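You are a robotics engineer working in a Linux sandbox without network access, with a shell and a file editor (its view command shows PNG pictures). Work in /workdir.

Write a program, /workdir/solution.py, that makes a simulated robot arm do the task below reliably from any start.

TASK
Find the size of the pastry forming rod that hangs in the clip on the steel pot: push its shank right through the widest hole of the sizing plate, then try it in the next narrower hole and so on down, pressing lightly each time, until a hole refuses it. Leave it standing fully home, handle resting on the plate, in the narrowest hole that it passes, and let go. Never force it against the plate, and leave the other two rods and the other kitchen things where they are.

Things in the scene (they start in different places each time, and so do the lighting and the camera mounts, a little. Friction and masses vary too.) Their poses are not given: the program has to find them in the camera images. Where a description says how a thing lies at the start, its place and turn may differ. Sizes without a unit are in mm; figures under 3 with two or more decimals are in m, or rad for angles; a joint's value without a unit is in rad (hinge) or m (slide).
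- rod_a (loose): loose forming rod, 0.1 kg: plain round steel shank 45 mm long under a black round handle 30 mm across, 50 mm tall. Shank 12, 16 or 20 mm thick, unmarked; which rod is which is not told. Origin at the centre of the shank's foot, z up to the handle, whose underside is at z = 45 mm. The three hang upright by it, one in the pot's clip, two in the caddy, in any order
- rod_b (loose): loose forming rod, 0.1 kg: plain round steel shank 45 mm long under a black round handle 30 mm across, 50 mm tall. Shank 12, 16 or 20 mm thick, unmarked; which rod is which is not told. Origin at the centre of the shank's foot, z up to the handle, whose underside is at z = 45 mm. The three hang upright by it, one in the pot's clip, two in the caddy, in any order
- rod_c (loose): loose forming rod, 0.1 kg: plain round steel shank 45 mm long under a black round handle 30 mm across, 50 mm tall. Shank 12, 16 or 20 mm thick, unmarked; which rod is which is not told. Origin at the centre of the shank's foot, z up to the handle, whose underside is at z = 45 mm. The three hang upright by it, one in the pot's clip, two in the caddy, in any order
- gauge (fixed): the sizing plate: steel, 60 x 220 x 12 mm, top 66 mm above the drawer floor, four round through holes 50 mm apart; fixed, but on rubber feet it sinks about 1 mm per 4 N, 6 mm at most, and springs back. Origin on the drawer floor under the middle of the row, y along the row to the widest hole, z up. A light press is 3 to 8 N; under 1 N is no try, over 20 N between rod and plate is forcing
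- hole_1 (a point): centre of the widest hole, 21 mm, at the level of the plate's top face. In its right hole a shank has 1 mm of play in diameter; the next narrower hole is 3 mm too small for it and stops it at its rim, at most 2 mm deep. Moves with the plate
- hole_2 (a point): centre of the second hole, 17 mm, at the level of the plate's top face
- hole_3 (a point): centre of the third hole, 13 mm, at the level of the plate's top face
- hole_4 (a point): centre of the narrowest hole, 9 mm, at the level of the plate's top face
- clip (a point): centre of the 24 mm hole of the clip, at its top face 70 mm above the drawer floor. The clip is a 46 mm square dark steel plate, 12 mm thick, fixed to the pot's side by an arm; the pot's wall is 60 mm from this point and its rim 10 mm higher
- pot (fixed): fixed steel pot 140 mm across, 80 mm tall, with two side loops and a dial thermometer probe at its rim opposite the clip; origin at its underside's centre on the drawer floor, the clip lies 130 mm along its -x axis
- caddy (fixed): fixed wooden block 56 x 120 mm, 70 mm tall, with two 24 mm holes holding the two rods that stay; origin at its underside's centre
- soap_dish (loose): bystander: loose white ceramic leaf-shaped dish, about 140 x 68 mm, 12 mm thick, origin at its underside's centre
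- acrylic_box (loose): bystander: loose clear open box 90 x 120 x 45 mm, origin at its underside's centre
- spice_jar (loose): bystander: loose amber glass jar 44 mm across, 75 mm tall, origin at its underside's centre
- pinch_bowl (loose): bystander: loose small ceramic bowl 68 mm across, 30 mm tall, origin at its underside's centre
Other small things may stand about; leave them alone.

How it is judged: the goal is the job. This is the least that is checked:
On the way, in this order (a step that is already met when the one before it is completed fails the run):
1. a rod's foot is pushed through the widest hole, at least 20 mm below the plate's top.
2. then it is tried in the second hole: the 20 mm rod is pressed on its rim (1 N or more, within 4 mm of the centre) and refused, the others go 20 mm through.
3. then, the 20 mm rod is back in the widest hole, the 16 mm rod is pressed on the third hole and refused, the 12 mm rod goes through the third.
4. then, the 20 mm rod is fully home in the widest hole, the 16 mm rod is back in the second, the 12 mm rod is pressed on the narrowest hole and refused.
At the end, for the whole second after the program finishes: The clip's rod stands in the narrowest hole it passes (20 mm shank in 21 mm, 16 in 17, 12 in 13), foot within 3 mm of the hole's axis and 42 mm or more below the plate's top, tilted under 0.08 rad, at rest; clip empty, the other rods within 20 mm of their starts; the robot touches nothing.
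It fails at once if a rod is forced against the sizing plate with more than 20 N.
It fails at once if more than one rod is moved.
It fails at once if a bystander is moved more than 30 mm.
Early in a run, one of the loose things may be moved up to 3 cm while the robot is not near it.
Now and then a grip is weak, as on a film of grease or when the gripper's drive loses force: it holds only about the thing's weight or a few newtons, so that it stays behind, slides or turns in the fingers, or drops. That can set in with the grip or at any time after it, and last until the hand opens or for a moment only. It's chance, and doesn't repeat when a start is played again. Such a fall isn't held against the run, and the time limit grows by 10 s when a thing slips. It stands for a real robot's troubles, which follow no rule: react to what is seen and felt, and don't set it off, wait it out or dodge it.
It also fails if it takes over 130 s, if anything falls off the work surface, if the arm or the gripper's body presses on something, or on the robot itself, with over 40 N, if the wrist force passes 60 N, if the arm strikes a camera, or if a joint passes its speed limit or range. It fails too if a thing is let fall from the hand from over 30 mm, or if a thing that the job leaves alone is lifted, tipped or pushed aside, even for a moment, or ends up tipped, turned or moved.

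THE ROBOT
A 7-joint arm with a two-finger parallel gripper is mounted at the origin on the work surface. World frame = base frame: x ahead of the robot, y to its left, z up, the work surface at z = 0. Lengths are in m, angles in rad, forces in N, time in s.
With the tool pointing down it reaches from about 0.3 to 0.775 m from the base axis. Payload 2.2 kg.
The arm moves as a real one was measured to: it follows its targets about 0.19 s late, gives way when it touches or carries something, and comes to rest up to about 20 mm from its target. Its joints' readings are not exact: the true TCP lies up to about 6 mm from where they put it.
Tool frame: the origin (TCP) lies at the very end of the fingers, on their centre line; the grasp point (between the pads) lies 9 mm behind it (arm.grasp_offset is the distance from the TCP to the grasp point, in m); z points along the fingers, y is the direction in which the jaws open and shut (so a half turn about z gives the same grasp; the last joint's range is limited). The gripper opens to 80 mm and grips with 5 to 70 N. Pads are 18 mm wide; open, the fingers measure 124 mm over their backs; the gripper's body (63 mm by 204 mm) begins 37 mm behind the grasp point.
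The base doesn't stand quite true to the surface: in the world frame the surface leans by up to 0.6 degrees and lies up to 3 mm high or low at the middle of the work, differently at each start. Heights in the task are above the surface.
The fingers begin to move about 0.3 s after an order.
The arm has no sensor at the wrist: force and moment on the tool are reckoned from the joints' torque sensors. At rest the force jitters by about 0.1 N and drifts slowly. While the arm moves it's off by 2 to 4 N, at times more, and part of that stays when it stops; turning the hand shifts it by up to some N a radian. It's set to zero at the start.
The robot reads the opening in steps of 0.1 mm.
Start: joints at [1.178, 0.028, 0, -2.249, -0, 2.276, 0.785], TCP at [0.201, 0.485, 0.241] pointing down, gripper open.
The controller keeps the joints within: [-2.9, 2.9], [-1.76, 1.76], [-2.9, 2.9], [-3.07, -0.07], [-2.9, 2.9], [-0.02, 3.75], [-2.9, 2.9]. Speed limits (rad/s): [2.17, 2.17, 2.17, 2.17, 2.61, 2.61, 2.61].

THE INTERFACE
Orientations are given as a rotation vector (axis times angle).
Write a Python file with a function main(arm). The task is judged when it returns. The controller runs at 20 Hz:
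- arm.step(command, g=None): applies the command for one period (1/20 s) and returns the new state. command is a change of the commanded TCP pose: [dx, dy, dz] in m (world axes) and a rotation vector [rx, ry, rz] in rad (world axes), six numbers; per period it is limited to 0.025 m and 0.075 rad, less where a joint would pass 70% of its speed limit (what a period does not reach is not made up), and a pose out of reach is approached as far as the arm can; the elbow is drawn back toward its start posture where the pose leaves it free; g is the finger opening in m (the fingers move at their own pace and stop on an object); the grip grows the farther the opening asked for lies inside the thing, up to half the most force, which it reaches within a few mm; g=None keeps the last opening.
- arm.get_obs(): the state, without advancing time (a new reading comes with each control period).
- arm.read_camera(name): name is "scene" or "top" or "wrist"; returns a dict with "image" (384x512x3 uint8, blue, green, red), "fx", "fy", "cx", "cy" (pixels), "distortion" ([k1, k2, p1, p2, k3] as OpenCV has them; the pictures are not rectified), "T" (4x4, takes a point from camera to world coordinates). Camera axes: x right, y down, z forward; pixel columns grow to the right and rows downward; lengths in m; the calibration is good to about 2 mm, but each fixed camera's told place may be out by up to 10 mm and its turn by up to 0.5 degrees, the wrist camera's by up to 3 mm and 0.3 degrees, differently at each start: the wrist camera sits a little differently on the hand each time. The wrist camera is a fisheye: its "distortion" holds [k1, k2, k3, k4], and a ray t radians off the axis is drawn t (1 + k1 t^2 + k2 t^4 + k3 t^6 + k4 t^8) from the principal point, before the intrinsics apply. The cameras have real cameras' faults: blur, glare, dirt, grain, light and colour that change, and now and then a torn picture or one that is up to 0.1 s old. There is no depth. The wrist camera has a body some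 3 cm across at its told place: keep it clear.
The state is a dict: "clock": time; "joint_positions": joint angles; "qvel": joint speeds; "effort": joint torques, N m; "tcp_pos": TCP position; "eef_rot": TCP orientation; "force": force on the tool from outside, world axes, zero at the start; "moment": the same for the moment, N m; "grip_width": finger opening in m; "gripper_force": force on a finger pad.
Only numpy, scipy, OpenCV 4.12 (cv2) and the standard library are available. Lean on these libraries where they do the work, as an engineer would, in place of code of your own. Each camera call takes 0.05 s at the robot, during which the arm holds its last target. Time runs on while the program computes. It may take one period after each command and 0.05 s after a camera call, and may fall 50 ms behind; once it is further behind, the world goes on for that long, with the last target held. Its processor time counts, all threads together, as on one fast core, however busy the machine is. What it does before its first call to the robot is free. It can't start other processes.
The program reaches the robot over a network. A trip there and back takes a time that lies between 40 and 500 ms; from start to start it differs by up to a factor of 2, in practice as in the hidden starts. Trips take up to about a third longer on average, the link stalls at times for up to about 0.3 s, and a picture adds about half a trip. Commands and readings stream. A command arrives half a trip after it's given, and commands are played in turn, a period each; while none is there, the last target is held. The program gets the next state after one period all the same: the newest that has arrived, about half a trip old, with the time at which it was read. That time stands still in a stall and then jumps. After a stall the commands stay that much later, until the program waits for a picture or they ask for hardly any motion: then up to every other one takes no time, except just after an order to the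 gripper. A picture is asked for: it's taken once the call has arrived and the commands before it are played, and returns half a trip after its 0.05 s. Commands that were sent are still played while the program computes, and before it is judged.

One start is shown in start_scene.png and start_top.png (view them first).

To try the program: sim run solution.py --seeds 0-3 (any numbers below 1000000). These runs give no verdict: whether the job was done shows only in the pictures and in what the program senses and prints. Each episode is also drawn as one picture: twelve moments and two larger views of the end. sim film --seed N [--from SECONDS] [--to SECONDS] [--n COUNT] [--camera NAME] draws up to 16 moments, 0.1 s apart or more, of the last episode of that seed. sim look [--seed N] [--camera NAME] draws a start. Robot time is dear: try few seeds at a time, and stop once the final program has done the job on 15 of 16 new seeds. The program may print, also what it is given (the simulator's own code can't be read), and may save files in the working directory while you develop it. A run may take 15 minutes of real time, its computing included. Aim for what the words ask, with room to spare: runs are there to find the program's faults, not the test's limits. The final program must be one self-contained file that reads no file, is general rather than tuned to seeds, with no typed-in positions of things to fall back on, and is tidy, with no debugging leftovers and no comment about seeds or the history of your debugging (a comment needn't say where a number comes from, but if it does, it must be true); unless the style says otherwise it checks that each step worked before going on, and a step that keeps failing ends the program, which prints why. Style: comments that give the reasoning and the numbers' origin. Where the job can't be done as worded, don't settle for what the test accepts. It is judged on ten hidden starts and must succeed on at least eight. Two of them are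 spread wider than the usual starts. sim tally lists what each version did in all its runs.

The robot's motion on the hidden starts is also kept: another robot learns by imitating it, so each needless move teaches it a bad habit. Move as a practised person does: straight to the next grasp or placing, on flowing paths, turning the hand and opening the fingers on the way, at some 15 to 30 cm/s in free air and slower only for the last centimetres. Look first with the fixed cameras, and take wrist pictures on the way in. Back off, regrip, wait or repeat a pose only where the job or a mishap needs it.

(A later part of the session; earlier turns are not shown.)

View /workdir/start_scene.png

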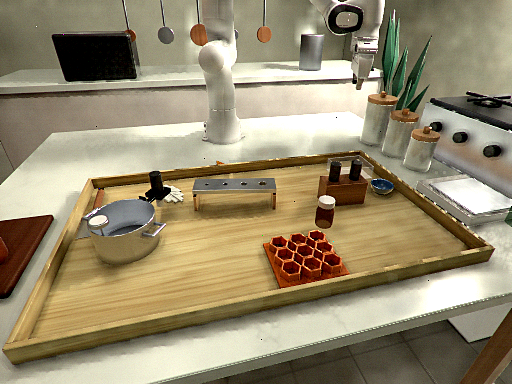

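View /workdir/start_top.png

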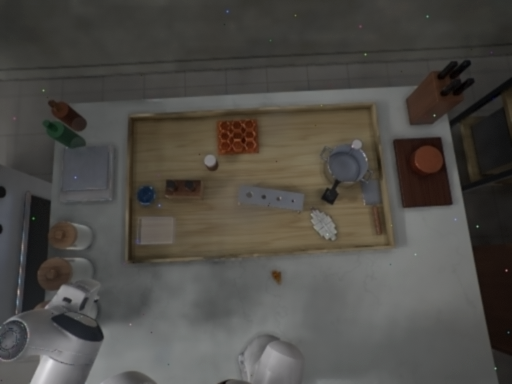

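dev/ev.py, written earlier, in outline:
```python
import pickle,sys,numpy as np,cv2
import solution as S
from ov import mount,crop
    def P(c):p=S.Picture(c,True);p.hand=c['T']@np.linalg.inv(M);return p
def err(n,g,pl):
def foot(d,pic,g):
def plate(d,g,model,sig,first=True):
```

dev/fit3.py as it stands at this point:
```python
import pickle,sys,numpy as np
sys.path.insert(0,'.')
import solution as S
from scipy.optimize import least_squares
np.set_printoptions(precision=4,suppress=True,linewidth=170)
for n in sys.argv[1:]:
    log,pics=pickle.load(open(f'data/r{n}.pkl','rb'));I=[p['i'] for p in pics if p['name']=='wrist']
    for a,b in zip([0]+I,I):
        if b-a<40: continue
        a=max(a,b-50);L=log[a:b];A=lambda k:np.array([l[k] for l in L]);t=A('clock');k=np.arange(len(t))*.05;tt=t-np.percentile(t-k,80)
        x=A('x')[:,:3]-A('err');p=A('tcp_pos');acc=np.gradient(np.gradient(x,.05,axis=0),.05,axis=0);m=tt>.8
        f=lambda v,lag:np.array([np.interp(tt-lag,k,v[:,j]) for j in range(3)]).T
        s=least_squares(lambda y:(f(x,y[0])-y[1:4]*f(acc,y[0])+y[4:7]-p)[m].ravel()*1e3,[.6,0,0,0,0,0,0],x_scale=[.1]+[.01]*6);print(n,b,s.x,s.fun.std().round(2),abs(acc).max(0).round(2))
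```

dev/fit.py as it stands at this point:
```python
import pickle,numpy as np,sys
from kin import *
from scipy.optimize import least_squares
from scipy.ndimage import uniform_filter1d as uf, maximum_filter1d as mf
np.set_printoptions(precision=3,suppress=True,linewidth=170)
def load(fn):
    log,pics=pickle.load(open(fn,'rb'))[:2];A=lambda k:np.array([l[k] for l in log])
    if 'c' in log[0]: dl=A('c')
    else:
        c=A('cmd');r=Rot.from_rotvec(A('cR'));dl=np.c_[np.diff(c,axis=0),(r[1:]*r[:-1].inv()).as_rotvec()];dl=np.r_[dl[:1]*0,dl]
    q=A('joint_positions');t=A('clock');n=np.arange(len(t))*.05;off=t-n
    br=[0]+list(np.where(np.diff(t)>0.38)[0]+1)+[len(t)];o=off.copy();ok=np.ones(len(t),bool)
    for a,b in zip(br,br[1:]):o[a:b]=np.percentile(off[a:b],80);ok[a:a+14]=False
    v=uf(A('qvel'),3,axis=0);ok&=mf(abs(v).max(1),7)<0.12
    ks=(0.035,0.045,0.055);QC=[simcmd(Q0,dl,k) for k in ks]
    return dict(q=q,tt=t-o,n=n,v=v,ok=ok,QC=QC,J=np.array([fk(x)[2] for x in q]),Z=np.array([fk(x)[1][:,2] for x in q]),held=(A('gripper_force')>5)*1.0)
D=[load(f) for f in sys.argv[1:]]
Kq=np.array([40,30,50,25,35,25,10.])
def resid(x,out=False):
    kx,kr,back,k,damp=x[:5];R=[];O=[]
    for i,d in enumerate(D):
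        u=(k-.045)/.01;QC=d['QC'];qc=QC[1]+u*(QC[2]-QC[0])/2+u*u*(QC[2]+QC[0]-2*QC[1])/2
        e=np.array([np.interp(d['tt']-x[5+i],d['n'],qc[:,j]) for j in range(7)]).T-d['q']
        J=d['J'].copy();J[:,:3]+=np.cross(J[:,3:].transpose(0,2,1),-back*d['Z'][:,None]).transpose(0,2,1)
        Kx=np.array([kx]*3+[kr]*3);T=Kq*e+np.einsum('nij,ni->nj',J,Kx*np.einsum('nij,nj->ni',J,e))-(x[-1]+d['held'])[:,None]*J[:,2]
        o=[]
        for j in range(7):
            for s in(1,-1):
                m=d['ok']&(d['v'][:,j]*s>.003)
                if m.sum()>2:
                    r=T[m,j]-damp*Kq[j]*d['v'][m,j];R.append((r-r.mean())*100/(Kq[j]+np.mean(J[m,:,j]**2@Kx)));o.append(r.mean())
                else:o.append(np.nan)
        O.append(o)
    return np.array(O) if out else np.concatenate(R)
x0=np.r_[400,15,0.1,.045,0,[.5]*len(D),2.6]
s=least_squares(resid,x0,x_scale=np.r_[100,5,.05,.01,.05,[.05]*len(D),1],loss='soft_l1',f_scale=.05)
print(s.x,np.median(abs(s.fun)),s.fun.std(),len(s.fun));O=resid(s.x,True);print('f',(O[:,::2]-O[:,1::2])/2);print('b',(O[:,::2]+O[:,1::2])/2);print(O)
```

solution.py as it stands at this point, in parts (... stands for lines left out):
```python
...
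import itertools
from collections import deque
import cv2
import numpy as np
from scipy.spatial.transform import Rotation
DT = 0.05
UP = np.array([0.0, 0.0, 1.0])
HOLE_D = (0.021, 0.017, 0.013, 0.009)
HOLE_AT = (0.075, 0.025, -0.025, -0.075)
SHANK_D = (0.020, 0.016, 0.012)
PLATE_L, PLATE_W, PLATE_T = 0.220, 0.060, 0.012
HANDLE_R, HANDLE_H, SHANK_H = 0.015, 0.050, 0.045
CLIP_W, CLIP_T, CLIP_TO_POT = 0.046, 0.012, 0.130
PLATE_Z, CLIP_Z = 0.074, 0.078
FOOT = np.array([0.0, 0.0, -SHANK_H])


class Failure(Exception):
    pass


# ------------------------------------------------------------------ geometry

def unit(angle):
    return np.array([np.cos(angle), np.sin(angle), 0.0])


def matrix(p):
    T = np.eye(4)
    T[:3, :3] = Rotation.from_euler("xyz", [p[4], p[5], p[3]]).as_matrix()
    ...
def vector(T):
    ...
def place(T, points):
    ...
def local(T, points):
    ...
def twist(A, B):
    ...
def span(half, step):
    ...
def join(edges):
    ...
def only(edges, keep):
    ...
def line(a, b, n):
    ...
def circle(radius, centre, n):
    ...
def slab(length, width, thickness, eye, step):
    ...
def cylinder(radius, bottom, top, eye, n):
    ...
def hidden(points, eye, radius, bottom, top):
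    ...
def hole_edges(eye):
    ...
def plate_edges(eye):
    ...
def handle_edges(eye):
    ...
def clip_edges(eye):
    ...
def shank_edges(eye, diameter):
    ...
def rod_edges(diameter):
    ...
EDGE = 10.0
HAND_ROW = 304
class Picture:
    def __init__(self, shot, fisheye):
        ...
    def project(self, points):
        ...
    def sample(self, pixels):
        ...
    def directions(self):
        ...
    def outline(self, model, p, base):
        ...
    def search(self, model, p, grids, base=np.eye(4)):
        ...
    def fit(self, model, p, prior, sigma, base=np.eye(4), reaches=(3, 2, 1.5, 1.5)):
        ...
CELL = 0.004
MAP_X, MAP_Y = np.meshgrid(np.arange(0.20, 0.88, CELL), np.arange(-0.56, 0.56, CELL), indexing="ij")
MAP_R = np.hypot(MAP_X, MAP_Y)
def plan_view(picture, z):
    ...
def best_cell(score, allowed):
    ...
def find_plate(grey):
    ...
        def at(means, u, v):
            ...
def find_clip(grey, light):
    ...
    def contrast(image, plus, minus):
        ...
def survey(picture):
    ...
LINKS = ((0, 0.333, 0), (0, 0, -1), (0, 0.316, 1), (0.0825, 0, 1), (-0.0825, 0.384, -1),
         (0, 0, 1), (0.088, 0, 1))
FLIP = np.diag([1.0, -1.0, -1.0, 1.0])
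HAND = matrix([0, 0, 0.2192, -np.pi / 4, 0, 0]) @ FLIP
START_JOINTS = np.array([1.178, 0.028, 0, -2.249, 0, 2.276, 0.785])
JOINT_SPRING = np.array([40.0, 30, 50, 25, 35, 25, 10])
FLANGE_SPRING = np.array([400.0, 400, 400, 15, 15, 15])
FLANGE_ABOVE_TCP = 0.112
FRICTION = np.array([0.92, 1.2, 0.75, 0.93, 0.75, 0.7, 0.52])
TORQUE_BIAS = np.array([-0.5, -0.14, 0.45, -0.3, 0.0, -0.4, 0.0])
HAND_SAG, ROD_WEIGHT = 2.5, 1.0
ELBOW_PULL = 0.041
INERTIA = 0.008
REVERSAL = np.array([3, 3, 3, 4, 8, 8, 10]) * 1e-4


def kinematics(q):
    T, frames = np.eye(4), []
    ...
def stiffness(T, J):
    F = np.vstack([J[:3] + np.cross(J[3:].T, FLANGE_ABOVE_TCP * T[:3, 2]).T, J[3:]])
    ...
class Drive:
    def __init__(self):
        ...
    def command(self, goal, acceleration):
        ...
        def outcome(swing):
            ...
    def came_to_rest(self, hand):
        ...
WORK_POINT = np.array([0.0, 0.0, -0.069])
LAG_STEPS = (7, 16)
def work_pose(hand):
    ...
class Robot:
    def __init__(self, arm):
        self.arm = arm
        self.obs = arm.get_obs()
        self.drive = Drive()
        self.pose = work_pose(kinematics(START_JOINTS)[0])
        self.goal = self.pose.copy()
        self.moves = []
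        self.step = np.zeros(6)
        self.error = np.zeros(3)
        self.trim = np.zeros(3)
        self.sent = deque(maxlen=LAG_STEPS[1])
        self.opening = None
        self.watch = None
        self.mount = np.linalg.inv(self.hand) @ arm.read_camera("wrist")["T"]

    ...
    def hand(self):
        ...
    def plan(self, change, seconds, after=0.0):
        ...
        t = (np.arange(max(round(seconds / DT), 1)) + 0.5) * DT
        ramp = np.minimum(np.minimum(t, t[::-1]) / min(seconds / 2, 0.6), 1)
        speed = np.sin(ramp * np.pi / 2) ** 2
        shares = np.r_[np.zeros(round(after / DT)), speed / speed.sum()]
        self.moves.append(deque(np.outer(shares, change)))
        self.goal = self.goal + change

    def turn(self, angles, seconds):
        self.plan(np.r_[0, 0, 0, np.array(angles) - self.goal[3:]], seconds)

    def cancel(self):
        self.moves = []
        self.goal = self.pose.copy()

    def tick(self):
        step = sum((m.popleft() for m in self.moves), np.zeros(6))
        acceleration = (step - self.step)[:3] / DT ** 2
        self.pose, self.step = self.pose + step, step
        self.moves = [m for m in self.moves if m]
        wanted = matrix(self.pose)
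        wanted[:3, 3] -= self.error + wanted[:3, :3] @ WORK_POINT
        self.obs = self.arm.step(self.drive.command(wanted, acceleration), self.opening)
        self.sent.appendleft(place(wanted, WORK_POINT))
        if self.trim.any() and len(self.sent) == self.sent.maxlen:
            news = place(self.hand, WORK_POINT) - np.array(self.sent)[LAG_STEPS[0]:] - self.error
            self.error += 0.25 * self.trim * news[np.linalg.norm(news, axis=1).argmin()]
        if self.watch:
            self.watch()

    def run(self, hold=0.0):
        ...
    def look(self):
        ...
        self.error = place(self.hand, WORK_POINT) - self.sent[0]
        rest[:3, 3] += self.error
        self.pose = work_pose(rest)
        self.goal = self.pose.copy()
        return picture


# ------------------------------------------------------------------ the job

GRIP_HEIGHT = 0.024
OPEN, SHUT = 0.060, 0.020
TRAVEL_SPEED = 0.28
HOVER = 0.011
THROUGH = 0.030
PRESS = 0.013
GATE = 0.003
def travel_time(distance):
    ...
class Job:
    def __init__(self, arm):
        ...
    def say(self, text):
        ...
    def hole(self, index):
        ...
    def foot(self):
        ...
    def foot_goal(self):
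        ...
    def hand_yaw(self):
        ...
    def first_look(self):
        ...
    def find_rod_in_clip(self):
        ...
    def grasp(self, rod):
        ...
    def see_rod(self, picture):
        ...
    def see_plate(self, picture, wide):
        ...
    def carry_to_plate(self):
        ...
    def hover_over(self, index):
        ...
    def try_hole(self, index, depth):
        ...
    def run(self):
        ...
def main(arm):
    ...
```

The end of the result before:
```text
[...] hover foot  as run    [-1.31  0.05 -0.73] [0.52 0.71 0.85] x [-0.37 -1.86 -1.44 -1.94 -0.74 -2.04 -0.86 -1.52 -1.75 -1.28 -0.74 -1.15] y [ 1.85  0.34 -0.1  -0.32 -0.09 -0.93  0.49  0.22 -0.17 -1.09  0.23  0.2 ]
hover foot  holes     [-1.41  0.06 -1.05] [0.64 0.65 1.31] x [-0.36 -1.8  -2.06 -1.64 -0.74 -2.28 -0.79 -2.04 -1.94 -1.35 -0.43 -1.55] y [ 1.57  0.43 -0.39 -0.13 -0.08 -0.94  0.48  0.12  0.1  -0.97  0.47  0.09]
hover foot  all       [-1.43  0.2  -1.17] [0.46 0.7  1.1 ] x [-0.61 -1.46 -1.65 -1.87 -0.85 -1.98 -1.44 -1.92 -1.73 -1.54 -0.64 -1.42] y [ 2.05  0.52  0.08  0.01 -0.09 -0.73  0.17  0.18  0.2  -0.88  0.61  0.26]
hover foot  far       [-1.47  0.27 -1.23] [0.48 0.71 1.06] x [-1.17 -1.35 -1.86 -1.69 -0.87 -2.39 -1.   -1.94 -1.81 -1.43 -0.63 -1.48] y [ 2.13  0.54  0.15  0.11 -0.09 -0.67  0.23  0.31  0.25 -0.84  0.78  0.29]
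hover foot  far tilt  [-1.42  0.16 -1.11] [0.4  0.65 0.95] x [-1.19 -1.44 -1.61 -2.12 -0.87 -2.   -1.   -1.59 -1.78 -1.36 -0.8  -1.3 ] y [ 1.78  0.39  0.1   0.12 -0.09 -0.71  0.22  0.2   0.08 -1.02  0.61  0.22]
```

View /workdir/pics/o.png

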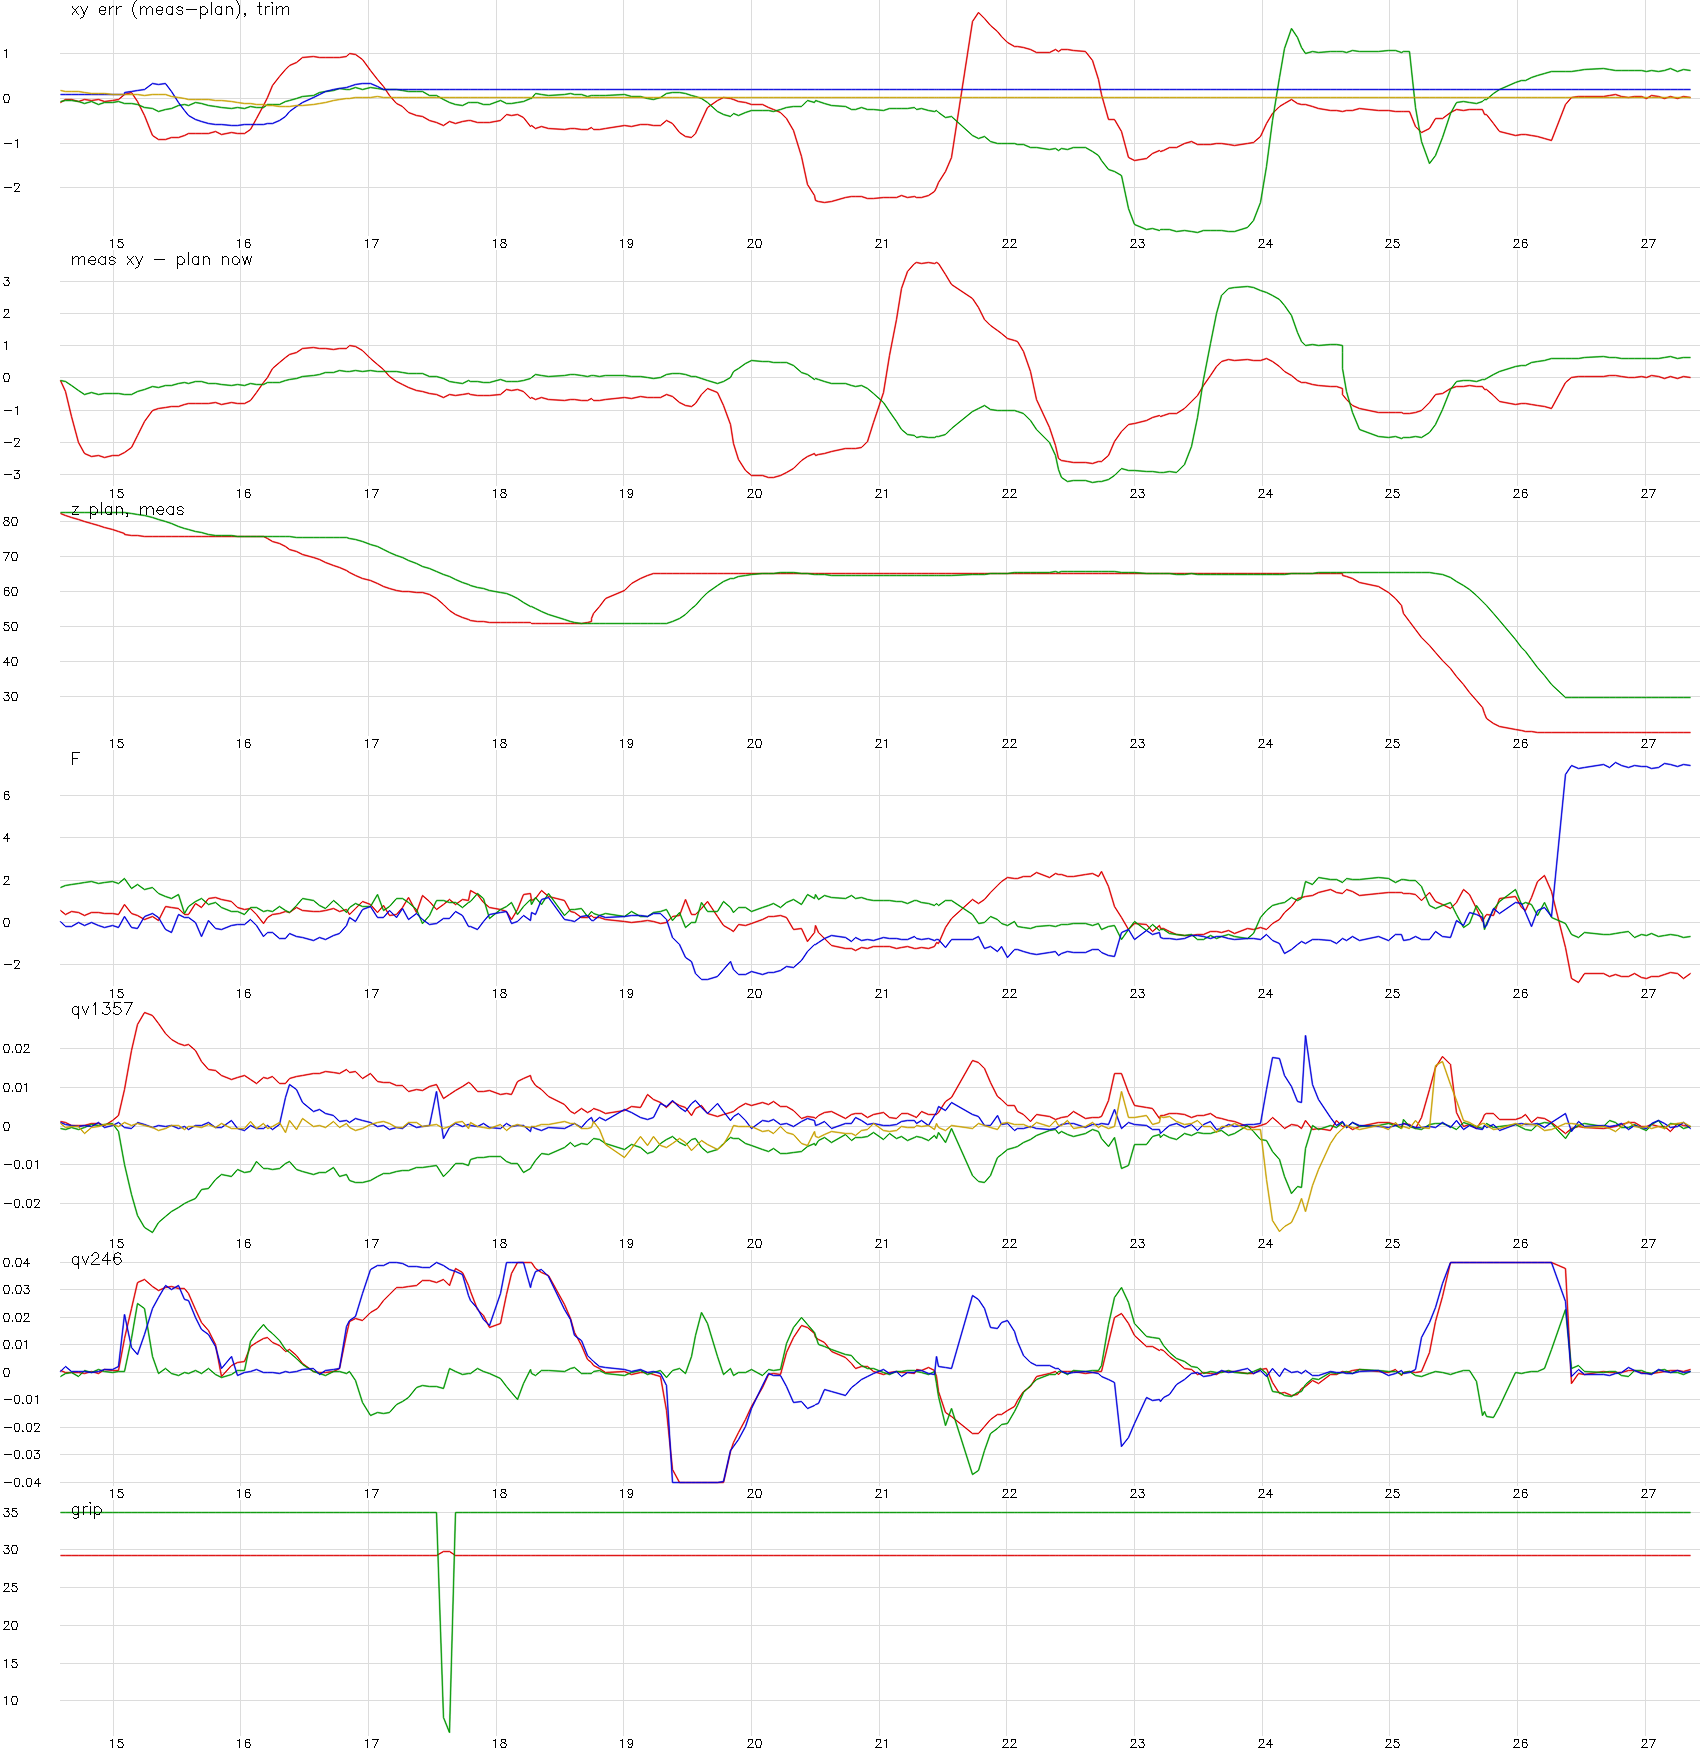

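```bash
cd /workdir; cat > dev/a7.py <<'E'
import pickle,sys,numpy as np
from scipy.spatial.transform import Rotation as Rot
np.set_printoptions(precision=1,suppress=True,linewidth=190)
for n in sys.argv[1:]:
    log,pics=pickle.load(open(f'data/r{n}.pkl','rb'));print(n,end=' ')
    for p in pics[2:]:
        o=p['obs'];l=log[p['i']-1];w=o['tcp_pos']+Rot.from_rotvec(o['eef_rot']).apply([0,0,.069])
        if p['i']<len(log):print('miss',(w-l['x'][:3])*1e3,'err',log[p['i']]['err']*1e3,end=' | ')
    print()
E
python3 dev/a7.py 5 6 7 8 9 10 11 12
sed -i 's/ok&=mf(abs(v).max(1),7)<0.12/ok\&=mf(abs(v).max(1),7)<0.12;ok\&=(A("tcp_pos")[:,2]>0.15)\&(np.arange(len(t))<(len(t) if "exp" in fn else pics[-2]["i"]+60))/' dev/fit.py; python3 dev/fit2.py data/p{5,6,7,8,9,11,12}.pkl data/r2.pkl data/exp3_7310*
```

```text
5 miss [-1.2  1.  -0.1] err [ 0.2  0.3 -0. ] | miss [-0.8 -0.2 -0.4] err [0.  0.2 0. ] | miss [-4.1 -1.  -1.5] err [-0.1  0.1  0.1] | 
6 miss [-1.2  1.   0. ] err [ 0.2  0.3 -0. ] | miss [-0.2 -0.3 -2.1] err [-0.1  0.2  0.1] | miss [-4.4 -0.9 -2.5] err [-0.3  0.2  0.1] | 
7 miss [-0.7  0.1  1.7] err [-0.1 -0.2  0. ] | miss [-0.4  0.1  0.2] err [-0.3 -0.1  0. ] | miss [-4.4 -2.  -1.8] err [-0.6 -0.3  0.1] | 
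8 miss [-1.6  2.  -0.4] err [ 0.5  0.5 -0.1] | miss [-0.6 -0.2 -0.3] err [ 0.4  0.5 -0.1] | miss [-4.7 -1.5 -1.5] err [ 0.4  0.2 -0. ] | 
9 miss [-1.6  2.  -0.4] err [ 0.6  0.5 -0.1] | miss [-0.5  1.2  0. ] err [0.4 0.9 0. ] | miss [-4.5 -0.3 -1.5] err [0.4 0.4 0. ] | 
10 miss [-1.7  1.7  0.2] err [ 0.4  0.4 -0.1] | miss [-0.7 -0.1 -0.1] err [0.2 0.3 0. ] | miss [-4.4  0.2 -1.7] err [0.1 0.2 0. ] | 
11 miss [-1.6  0.3  1.2] err [-0.1 -0.3  0. ] | miss [-0.3  1.2 -1. ] err [-0.9 -0.4 -0. ] | miss [-2.2 -0.2 -1.6] err [-1.1 -0.4  0. ] | 
12 miss [-1.4  1.2  0.3] err [-0. -0.  0.] | miss [-0.   1.5 -0.6] err [-0.4  0.  -0. ] | miss [-4.5 -0.4 -1.6] err [-0.4 -0.1  0. ] | 
[446.428  14.923   0.116   0.382   0.122   0.078   1.322] 
f [1.087 1.245 0.807 0.976 0.844 0.698 0.526] 
b [-0.286 -0.96   0.343  0.273  0.002 -0.278  0.03 ] [0.666 0.448 0.526 0.468 0.2   0.373 0.422 0.466 0.502] 1.2176403246810972 0.022687968158613053
[[  nan   nan   nan   nan   nan   nan   nan   nan   nan   nan   nan   nan   nan   nan]
 [ 0.53   nan -0.04   nan   nan -0.79   nan   nan   nan  0.03  0.03   nan -0.01   nan]
 [-0.26   nan -0.05   nan   nan  0.02 -0.08   nan -0.     nan  0.06   nan   nan -0.03]
 [  nan   nan   nan   nan   nan   nan   nan   nan   nan   nan   nan   nan   nan   nan]
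 [  nan   nan   nan   nan   nan   nan   nan   nan   nan   nan   nan   nan   nan   nan]
 [  nan   nan   nan   nan   nan   nan   nan   nan   nan   nan   nan   nan   nan   nan]
 [ 0.03   nan -0.02   nan   nan -0.22   nan   nan  0.03   nan  0.01   nan   nan   nan]
 [  nan   nan   nan   nan   nan   nan   nan   nan   nan   nan   nan   nan   nan   nan]
 [-0.1  -0.01  0.02 -0.01 -0.01  0.06  0.01  0.     nan -0.   -0.01  0.    0.   -0.  ]]
[400.     15.      0.112   0.38    0.119   0.065   0.856] 
f [1.061 1.194 0.777 0.932 0.842 0.711 0.528] 
b [-0.295 -1.071  0.348  0.371  0.003 -0.259  0.029] [-0.711  0.462  0.527  0.939  0.578  0.401  0.425  0.343  0.501] 1.2364766420074036 0.02146860514700687
[[  nan   nan   nan   nan   nan   nan   nan   nan   nan   nan   nan   nan   nan   nan]
 [ 0.5    nan -0.02   nan   nan -0.85   nan   nan   nan  0.04  0.01   nan -0.01   nan]
 [-0.21   nan -0.03   nan   nan  0.02 -0.08   nan -0.01   nan  0.05   nan   nan -0.03]
 [  nan   nan   nan   nan   nan   nan   nan   nan   nan   nan   nan   nan   nan   nan]
 [  nan   nan   nan   nan   nan   nan   nan   nan   nan   nan   nan   nan   nan   nan]
 [  nan   nan   nan   nan   nan   nan   nan   nan   nan   nan   nan   nan   nan   nan]
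 [ 0.03   nan -0.01   nan   nan -0.3    nan   nan  0.03   nan -0.01   nan   nan   nan]
 [  nan   nan   nan   nan   nan   nan   nan   nan   nan   nan   nan   nan   nan   nan]
 [-0.12 -0.    0.01 -0.    0.    0.04  0.    0.01   nan -0.   -0.01 -0.    0.   -0.  ]]
```

```bash
cd /workdir; python3 - <<'E'
s=open('solution.py').read()
def rep(a,b):
    global s
    assert s.count(a)==1,a
    s=s.replace(a,b)
rep("[0.92, 1.2, 0.75, 0.93, 0.75, 0.7, 0.52]","[1.02, 1.2, 0.77, 0.96, 0.82, 0.7, 0.52]")
rep("[-0.5, -0.14, 0.45, -0.3, 0.0, -0.4, 0.0]","[-0.35, -0.14, 0.38, -0.3, 0.0, -0.4, 0.0]")
rep("ELBOW_PULL = 0.041","ELBOW_PULL = 0.04")
rep('''    def cancel(self):
        self.moves = []
        self.goal = self.pose.copy()
''','''    def brake(self):
        fade = np.outer(np.linspace(1, 0, 8)[1:], self.step)
        self.moves = [deque(fade)]
        self.goal = self.pose + fade.sum(axis=0)
        self.trim = np.zeros(3)
''')
rep("        self.watch = None\n","        self.holding = False\n")
rep('''        if self.watch:
            self.watch()
''','''        if self.holding and self.obs["grip_width"] < EMPTY:
            self.holding = False
            self.brake()
            raise RodLost
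''')
rep('''class Failure(Exception):
    pass
''','''class Failure(Exception):
    pass


class RodLost(Exception):
    pass
''')
rep("        self.drive.command" if False else "        self.obs = self.arm.step(self.drive.command(wanted, acceleration), self.opening)","        self.drive.load = HAND_SAG + ROD_WEIGHT * self.holding\n        self.obs = self.arm.step(self.drive.command(wanted, acceleration), self.opening)")
a=s.index("# ------------------------------------------------------------------ the job")
s=s[:a]+'''# ------------------------------------------------------------------ the rod in the hand

WORLD = np.eye(4)
PAD = np.array([0.0, 0.0, 0.009])


def foot_of(rod):
    return place(matrix(rod), FOOT)


def slipped(grip, slide, turn):
    pivot = matrix([*PAD, 0, 0, turn]) @ matrix([*-PAD, 0, 0, 0])
    return vector(pivot @ matrix(grip) @ matrix([0, 0, slide, 0, 0, 0]))


def track_rod(picture, grip, model):
    def best(slides, turns):
        found = [picture.search(model, slipped(grip, s, t), [[0], span(0.001, 0.001), span(0.003, 0.001),
                                                             [0], [0], [0]], picture.hand)
                 for s in slides for t in turns]
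        return max(found, key=lambda f: f[1])

    def fitted(p):
        return picture.fit(model, p, p, (4e-4, 0.001, 0.004, 1e-4, 0.003, 0.015), picture.hand)

    _, staying = picture.search(model, grip, [span(0.001, 0.001)] * 3, picture.hand)
    p, score = best(span(0.024, 0.006), [0])
    if score < 0.3:
        p, score = best(span(0.024, 0.006), span(0.36, 0.04))
    return fitted(p if score > staying + 0.05 else grip)


def measure_shank(picture, grip):
    fits, scores = [], []
    for d in SHANK_D:
        p, _ = picture.fit(rod_edges(d), grip, grip, (0.002, 0.01, 0.001, 1e-4, 0.005, 0.005), picture.hand)
        _, score = picture.fit(lambda eye: shank_edges(eye, d), p, p, (3e-4, 3e-4, 1e-4, 1e-4, 1e-4, 1e-4),
                               picture.hand, reaches=(1.5,))
        fits.append(p)
        scores.append(score)
    return fits, np.array(scores)


# ------------------------------------------------------------------ the job

GRIP_HEIGHT = 0.024
OPEN, SHUT, EMPTY = 0.060, 0.020, 0.025
TRAVEL_SPEED = 0.28
HOVER, GATE, HOP = 0.011, 0.003, 0.022
THROUGH, HOME = 0.030, SHANK_H + 0.006
PRESS_LEAD, SLIDE_LEAD = 0.012, 0.024
FOOT_BIAS = np.array([0.0018, -0.0002, 0.0])
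RETRY_OFFSETS = np.array([(0, 0), (0, 0), (-1, 0), (1, 0), (0, 1), (0, -1), (-1.7, 0), (1.7, 0)]) * 0.0011


def travel_time(distance):
    return distance / TRAVEL_SPEED + 0.6


class Job:
    def __init__(self, arm):
        self.arm = arm
        self.robot = Robot(arm)
        self.plate = self.clip = None
        self.grip = None
        self.shank = None
        self.size_votes = np.zeros(3)
        self.fresh_grip = False
        self.slips = 0
        self.offset = np.zeros(2)
        self.passed = 0
        self.refused = False

    def say(self, text):
        print(f"{self.robot.obs['clock']:5.1f} s  {text}")

    def hole(self, index):
        return place(matrix(self.plate), np.array([HOLE_AT[index], 0, 0]))

    def foot(self):
        return place(self.robot.hand, foot_of(self.grip) + FOOT_BIAS)

    def foot_goal(self):
        return place(matrix(self.robot.goal), foot_of(self.grip) + FOOT_BIAS - WORK_POINT)

    def hand_yaw(self):
        across = self.plate[3] + np.pi / 2
        outward = np.arctan2(self.plate[1], self.plate[0])
        return outward + (across - outward + np.pi / 2) % np.pi - np.pi / 2

    def first_look(self):
        for _ in range(3):
            found = survey(Picture(self.arm.read_camera("top"), fisheye=False))
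            if found:
                self.plate, self.clip = found
                return
        raise Failure("the top camera does not show the plate and the pot's clip")

    def move_above(self, seat):
        robot = self.robot
        robot.opening = OPEN
        way = seat + UP * (HANDLE_H + 0.035) + WORK_POINT - robot.goal[:3]
        seconds = max(travel_time(np.linalg.norm(way[:2])), 1.0)
        wait = 0.6 if way[2] > 0.02 else 0.0
        robot.plan(way[:2], seconds, after=wait)
        robot.turn((self.hand_yaw(), 0, 0), seconds + wait)
        robot.plan(UP * way[2], 1.0 if wait else 1.4, after=0 if wait else max(seconds - 1.4, 0))

    def rod_in_clip(self, picture):
        p, _ = picture.search(clip_edges, self.clip, [span(0.03, 0.002), span(0.03, 0.002),
                                                      span(0.006, 0.006), span(0.24, 0.12)])
        p, quality = picture.fit(clip_edges, p, self.clip, (1, 1, 0.005, 1, 0.003, 0.003))
        rod, _ = picture.search(handle_edges, p, [span(0.006, 0.001)] * 2)
        rod, rod_quality = picture.fit(handle_edges, rod, p, (0.004, 0.004, 3e-4, 1e-4, 0.003, 0.003))
        self.say(f"clip {p.round(4)} {quality:.2f} rod {(rod-p)[:3].round(4)} {rod_quality:.2f}")
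        if min(quality, rod_quality) < 0.3:
            return None
        if self.grip is None:
            self.plate[:2] += p[:2] - self.clip[:2]
        self.clip = p
        return rod

    def rod_in_hole(self, picture, index):
        p = np.r_[self.hole(index), 0, 0, 0]
        rod, _ = picture.search(handle_edges, p, [span(0.006, 0.001)] * 2)
        rod, quality = picture.fit(handle_edges, rod, p, (0.004, 0.004, 0.001, 1e-4, 0.003, 0.003))
        self.say(f"in hole {index + 1}? {((rod - p)[:3] * 1e3).round(1)} {quality:.2f}")
        return rod if quality > 0.3 and np.linalg.norm((rod - p)[:3]) < 0.007 else None

    def grasp(self, rod):
        robot = self.robot
        robot.turn((self.hand_yaw(), 0, 0), 0.6)
        way = rod[:3] + UP * GRIP_HEIGHT + WORK_POINT - robot.goal[:3]
        robot.plan(way[:2], 0.6)
        robot.plan(UP * way[2], 1.0, after=0.1)
        for _ in range(20):
            robot.tick()
        self.close_on(rod)

    def close_on(self, rod):
        robot = self.robot
        robot.opening = SHUT
        for _ in range(40):
            robot.tick()
            if robot.obs["grip_width"] < 2 * HANDLE_R + 0.001:
                break
        self.grip = vector(np.linalg.inv(robot.hand) @ matrix(np.r_[rod[:3], robot.pose[3], 0, 0]))
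        self.grip[3] = 0
        self.fresh_grip, self.slips, self.offset = True, 0, np.zeros(2)
        robot.holding = True
        self.say(f"grip {self.grip.round(4)} {robot.obs['grip_width']}")

    def fetch_from_clip(self):
        self.move_above(self.clip[:3])
        for _ in range(3):
            rod = self.rod_in_clip(self.robot.look())
            if rod is not None:
                return self.grasp(rod)
        raise Failure("the wrist camera does not show the rod in the clip")

    def see_rod(self, picture):
        grip = self.grip
        if self.fresh_grip:
            grip, _ = picture.search(handle_edges, grip, [[0], span(0.006, 0.0005)], picture.hand)
        model = rod_edges(self.shank) if self.shank else handle_edges
        seen, quality = track_rod(picture, grip, model)
        shift = foot_of(seen) - foot_of(grip)
        self.say(f"   rod {(shift * 1e3).round(1)} {quality:.2f}")
        if quality < 0.2:
            return None
        moved = abs(shift[2]) > 0.003 or abs(shift[0]) > 0.002
        if moved:
            self.say(f"the rod has slipped {shift[2] * 1e3:+.0f} mm in the fingers")
            grip = seen
            self.slips += 1
        undecided = np.diff(np.sort(self.size_votes))[-1] < 0.2
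        if self.fresh_grip or moved or undecided:
            fits, scores = measure_shank(picture, grip)
            if undecided:
                self.size_votes += scores
                self.shank = SHANK_D[self.size_votes.argmax()]
            grip = fits[SHANK_D.index(self.shank)]
            self.say(f"shank {self.shank} {scores.round(2)} grip {grip.round(4)}")
        self.grip, self.fresh_grip = grip, False
        picture.rod, picture.shank = picture.hand @ matrix(grip), self.shank
        return shift[2] if moved else 0.0

    def see_plate(self, picture, wide):
        p = self.plate
        if wide:
            grids = [span(0.026, 0.002), span(0.026, 0.002), span(0.008, 0.004), span(0.03, 0.03)]
            p, _ = picture.search(plate_edges, p, grids)
            ends = [picture.fit(plate_edges, q, q, (1, 1, 0.01, 1, 0.005, 0.005))
                    for q in (p, p + [0, 0, 0, np.pi, 0, 0])]
            p = max(ends, key=lambda f: f[1])[0]
        level = p * [1, 1, 1, 1, 0, 0]
        p, _ = picture.fit(plate_edges, p, level, (1, 1, 0.01, 1, 0.005, 0.005), reaches=(4, 3, 2))
        p, quality = picture.fit(hole_edges, p, p, (0.003, 0.003, 0.003, 0.03, 0.001, 0.005))
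        self.say(f"   plate {p.round(4)} {quality:.2f}")
        if quality > 0.35:
            self.plate = p
        return quality > 0.35

    def see_both(self, wide):
        for attempt in range(4):
            picture = self.robot.look()
            slide = self.see_rod(picture)
            if slide is not None and self.see_plate(picture, wide or attempt > 0):
                return slide
        raise Failure("the wrist camera does not show both the rod and the plate")

    def carry_to_plate(self):
        robot = self.robot
        view = self.plate[:3] + UP * 0.045 - 0.04 * unit(self.hand_yaw()) + 0.03 * unit(self.plate[3])
        way = view - self.foot_goal()
        rise = self.plate[2] + 0.064 - self.foot_goal()[2]
        seconds = max(travel_time(np.linalg.norm(way[:2])), 1.0)
        robot.plan(UP * rise, 1.2)
        robot.plan(way[:2], seconds, after=0.7)
        robot.plan(UP * (way[2] - rise), 0.7, after=max(seconds, 1.0))
        self.see_both(wide=True)

    def hover_over(self, index):
        robot = self.robot
        pitch = self.grip[5] if abs(self.grip[5]) > 0.02 else 0.0
        rise = max(self.plate[2] + HOP - self.foot_goal()[2], 0)
        lift = 0.5 + 7 * rise if rise else 0.0
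        if rise:
            robot.plan(UP * rise, lift)
        robot.turn((self.hand_yaw(), 0, -pitch), 1.0, after=0.6 * lift)
        way = self.hole(index) + UP * HOVER - self.foot_goal()
        seconds = max(travel_time(np.linalg.norm(way[:2])), 1.0)
        robot.plan(way[:2], seconds, after=0.6 * lift)
        robot.plan(UP * way[2], 0.9, after=0.6 * lift + seconds - 0.75)
        return self.see_both(wide=False)

    def line_up(self, index):
        slid = 0.0
        for _ in range(4):
            slid += self.hover_over(index)
            way = self.foot() - self.hole(index)
            if way[2] > GATE + 0.002 and np.linalg.norm(way[:2]) < 0.012:
                return slid
        raise Failure(f"cannot bring the rod over hole {index + 1}")

    def lower_into(self, index, depth):
        robot = self.robot
        hole = self.hole(index) + robot.hand[:3, :2] @ self.offset
        way = hole - self.foot_goal()
        self.say(f"   correction {(way * 1e3).round(1)}")
        robot.trim = np.array([1.0, 1.0, 0.0])
        robot.plan(way[:2], 0.35)
        tolerance = max(0.0006, 0.3 * abs(HOLE_D[index] - self.shank))
        unloaded = robot.obs["force"][2]
        speed, aligned, depths, landed, waited = 0.0, False, [], None, 0
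        for ticks in range(240):
            reached, asked = hole[2] - self.foot()[2], hole[2] - self.foot_goal()[2]
            force = robot.obs["force"][2] - unloaded
            miss = np.linalg.norm((self.foot() - hole)[:2])
            if not aligned:
                waited += 1
                aligned = (reached > way[2] + 0.0015 and miss < tolerance) or ticks > 70
            else:
                depths.append(reached)
            if reached > -0.001:
                robot.trim = np.zeros(3)
                if landed is None:
                    landed = np.r_[(self.foot() - hole)[:2], 0] @ robot.hand[:3, :3]
                    self.say(f"   waited {waited} landed {(landed * 1e3).round(2)}")
            if depth < HOME and reached > 0.02:
                break
            if any(len(depths) > n and reached - depths[-n] < 0.001 and force > f for n, f in ((7, 4.0), (30, -np.inf))):
                break
            inside = reached > 0.005
            limit = min(depth, reached + (SLIDE_LEAD if inside else PRESS_LEAD)) if aligned else -GATE
            top_speed = 0.04 if inside else 0.016 if aligned else 0.011
            speed = np.clip((limit - asked) / (3 * DT), 0, min(top_speed, speed + 0.2 * DT))
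            robot.plan(-UP * speed * DT, DT)
            robot.tick()
        robot.trim = np.zeros(3)
        self.say(f"hole {index + 1}: depth {reached * 1e3:.1f} force {force:.1f}")
        return reached

    def try_next_hole(self):
        index = self.passed
        should_fit = HOLE_D[index] > self.shank
        for offset in RETRY_OFFSETS:
            slid = self.line_up(index)
            if slid > 0.008 and self.passed and not self.confirmed:
                self.passed -= 1
                return
            self.confirmed = True
            if self.needs_regrip():
                return
            self.offset = offset if should_fit else self.offset
            if self.lower_into(index, THROUGH) > 0.02:
                break
            if not should_fit:
                self.refused = True
                return
        else:
            if index == 0:
                raise Failure("the rod does not go into the widest hole")
            self.refused = True
            return
        if not should_fit:
            slid = self.see_both(wide=False)
            if slid > 0.008 or index == 3:
                return
            self.shank = SHANK_D[index]
        self.passed += 1
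        self.confirmed = False

    def needs_regrip(self):
        return self.slips > 1 or abs(self.grip[2] + GRIP_HEIGHT) > 0.008 or abs(self.grip[5]) > 0.05

    def seat(self, index):
        robot = self.robot
        for offset in RETRY_OFFSETS + self.offset:
            self.line_up(index)
            self.offset = offset
            if self.lower_into(index, HOME) > 0.025:
                break
        else:
            raise Failure(f"the rod does not go home in hole {index + 1}")
        robot.holding, robot.opening = False, OPEN
        robot.run(hold=0.3)
        self.move_above(self.hole(index))
        for _ in range(3):
            rod = self.rod_in_hole(robot.look(), index)
            if rod is not None:
                return rod
        raise RodLost

    def recover(self):
        robot = self.robot
        lost_at = self.foot()
        self.say("the rod has left the fingers")
        if np.linalg.norm((lost_at - self.clip[:3])[:2]) < 0.06:
            self.move_above(self.clip[:3])
            rod = self.rod_in_clip(robot.look())
            if rod is not None:
                self.grasp(rod)
                return self.carry_to_plate()
        gaps = [np.linalg.norm((lost_at - self.hole(i))[:2]) for i in range(4)]
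        if min(gaps) < 0.06:
            self.move_above(self.hole(np.argmin(gaps)) + UP * 0.03)
            picture = robot.look()
            for index in np.argsort(gaps)[:3]:
                rod = self.rod_in_hole(picture, index)
                if rod is not None:
                    return self.grasp(rod)
        raise Failure("the rod has fallen")

    def run(self):
        self.confirmed = True
        self.first_look()
        self.fetch_from_clip()
        action = self.carry_to_plate
        for _ in range(20):
            try:
                if action:
                    action()
                elif self.refused:
                    self.seat(self.passed - 1)
                    return self.say(f"done: the rod stands in the {HOLE_D[self.passed - 1] * 1e3:.0f} mm hole")
                elif self.needs_regrip():
                    self.grasp(self.seat(max(self.passed - 1, 0)))
                else:
                    self.try_next_hole()
                action = None
            except RodLost:
                action = self.recover
        raise Failure("too many mishaps")


def main(arm):
    try:
        Job(arm).run()
    except Failure as reason:
        print(f"Stopped: {reason}")
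'''
rep('''    def turn(self, angles, seconds):
        self.plan(np.r_[0, 0, 0, np.array(angles) - self.goal[3:]], seconds)''','''    def turn(self, angles, seconds, after=0.0):
        self.plan(np.r_[0, 0, 0, np.array(angles) - self.goal[3:]], seconds, after)''')
open('solution.py','w').write(s)
E
cat > dev/t3.py <<'E'
from ev import *
import time
for n,d in D.items():
    o=[];M=np.linalg.inv(d['sv'].hand)@d['sv'].T
    for c in d['c'][2:]:
        p=S.Picture(c,True);p.hand=c['T']@np.linalg.inv(M);t=time.process_time()
        g,q=S.track_rod(p,d['g'],S.rod_edges(d['d']));o.append(f"{(S.foot_of(g)-S.foot_of(d['g']))*1e3} {q:.2f}")
    print(n,' | '.join(o),round(time.process_time()-t,2))
    # a wrong prior stands in for a slip
    o=[]
    for sl,tu in((.004,0),(-.01,0),(.018,0),(0,.05),(0,-.2),(-.01,.15)):
        d['hv'].rod=None;g,q=S.track_rod(d['hv'],S.slipped(d['g'],sl,tu),S.rod_edges(d['d']));o.append(f"{((S.foot_of(g)-S.foot_of(d['g']))*1e3)[[0,2]]} {q:.2f}")
    print('     ',' | '.join(o))
E
python3 dev/t3.py
```

```text
1 [ 0.3  -0.04  0.07] 0.52 | [-0.    0.07  0.26] 0.41 | [ 0.84 -0.02 -0.49] 0.37 | [-20.2   -0.03 -20.53] 0.28 1.21
      [ 0.82 -0.53] 0.38 | [0.82 0.39] 0.36 | [ 0.84 -0.49] 0.37 | [-3.39 -0.39] 0.30 | [11.8  15.63] 0.32 | [-12.74 -11.09] 0.32
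2 [ 0.1  -0.03 -0.19] 0.66 | [ 0.35 -0.   -0.17] 0.55 | [ 0.32  0.08 -0.1 ] 0.47 | [0.07 0.16 0.03] 0.28 1.54
      [ 0.33 -0.1 ] 0.48 | [ 0.33 -0.09] 0.47 | [ 0.33 -0.11] 0.48 | [-3.54 -1.09] 0.28 | [ 0.33 -0.11] 0.48 | [-16.43 -39.63] 0.29
3 [ 0.06  0.06 -0.32] 0.46 | [ 0.91 -0.06 -0.46] 0.58 | [ 0.9  -0.09 -0.11] 0.57 | [-24.1   -0.11 -25.29] 0.33 1.45
      [ 0.87 -0.23] 0.57 | [ 0.85 -0.28] 0.58 | [ 0.8  -0.38] 0.58 | [-3.67 -0.09] 0.43 | [10.5  24.03] 0.43 | [-16.69 -35.93] 0.33
4 [ 0.21 -0.1  -0.16] 0.60 | [ 0.68 -0.19 -0.82] 0.58 | [-0.17 -0.13 -0.02] 0.64 | [ 0.38  0.1  -0.09] 0.38 0.08
      [-0.17 -0.03] 0.64 | [-0.18  0.03] 0.64 | [-0.17 -0.02] 0.64 | [-3.13 -1.79] 0.46 | [10.4  25.45] 0.31 | [-12.8   -9.08] 0.40
5 [-0.03 -0.04 -0.17] 0.68 | [ 0.26 -0.14 -0.48] 0.64 | [-23.87   0.42 -22.75] 0.31 0.73
      [0.55 0.09] 0.64 | [ 0.26 -0.47] 0.64 | [ 0.26 -0.48] 0.64 | [-2.95 -1.01] 0.52 | [13.05 11.09] 0.37 | [-12.89  -9.82] 0.35
6 [ 0.07 -0.07  0.15] 0.63 | [-0.25 -0.42 -0.18] 0.65 | [ 0.05  0.02 -0.48] 0.38 0.07
      [-0.26 -0.19] 0.65 | [-0.29 -0.29] 0.64 | [-0.25 -0.18] 0.65 | [-3.15 -1.55] 0.46 | [12.47 10.11] 0.38 | [-12.95  -9.97] 0.37
7 [0.27 0.11 0.11] 0.48 | [ 0.41 -0.27  0.08] 0.56 | [ 0.58 -0.28  0.13] 0.34 0.09
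      [0.4  0.06] 0.54 | [0.4  0.09] 0.55 | [0.42 0.03] 0.55 | [-3.32 -1.71] 0.38 | [12.55 10.42] 0.37 | [-16.5  -36.37] 0.30
8 [ 0.18 -0.14  0.36] 0.51 | [ 0.08 -0.39  0.33] 0.68 | [ 0.16 -0.05  0.32] 0.40 0.09
      [0.05 0.18] 0.68 | [0.06 0.21] 0.70 | [0.06 0.18] 0.69 | [-1.53 -0.85] 0.48 | [10.53 25.66] 0.40 | [-15.69 -39.7 ] 0.36
9 [ 0.14 -0.09  0.3 ] 0.73 | [0.26 0.03 0.16] 0.54 | [-0.09  0.08  0.41] 0.34 0.09
      [0.27 0.19] 0.55 | [0.24 0.12] 0.55 | [0.26 0.18] 0.55 | [-3.33  0.12] 0.35 | [12.65  8.6 ] 0.41 | [-12.76 -10.28] 0.25
10 [ 0.21 -0.05 -0.01] 0.63 | [ 0.57  0.09 -0.38] 0.69 | [ 0.28  0.55 -6.35] 0.41 0.11
      [ 0.57 -0.41] 0.69 | [ 0.56 -0.45] 0.69 | [ 0.57 -0.47] 0.69 | [-3.2  -2.08] 0.39 | [12.94 12.77] 0.45 | [-10.54   8.94] 0.39
11 [ 0.29 -0.08 -0.56] 0.73 | [ 0.28  0.12 -0.68] 0.63 | [-0.04  0.04  0.39] 0.37 0.09
      [ 0.29 -0.72] 0.64 | [ 0.29 -0.69] 0.64 | [ 0.29 -0.71] 0.65 | [-3.47 -2.12] 0.54 | [12.03 14.93] 0.44 | [-12.14  -0.08] 0.36
12 [ 0.03 -0.12 -0.18] 0.71 | [ 0.02 -0.06 -0.22] 0.67 | [-0.3   0.05 -0.03] 0.42 0.08
      [ 0.01 -0.21] 0.68 | [ 0.01 -0.23] 0.67 | [ 0.02 -0.22] 0.67 | [-2.75 -0.27] 0.49 | [12.1 11.4] 0.36 | [-13.18  -9.98] 0.44
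```

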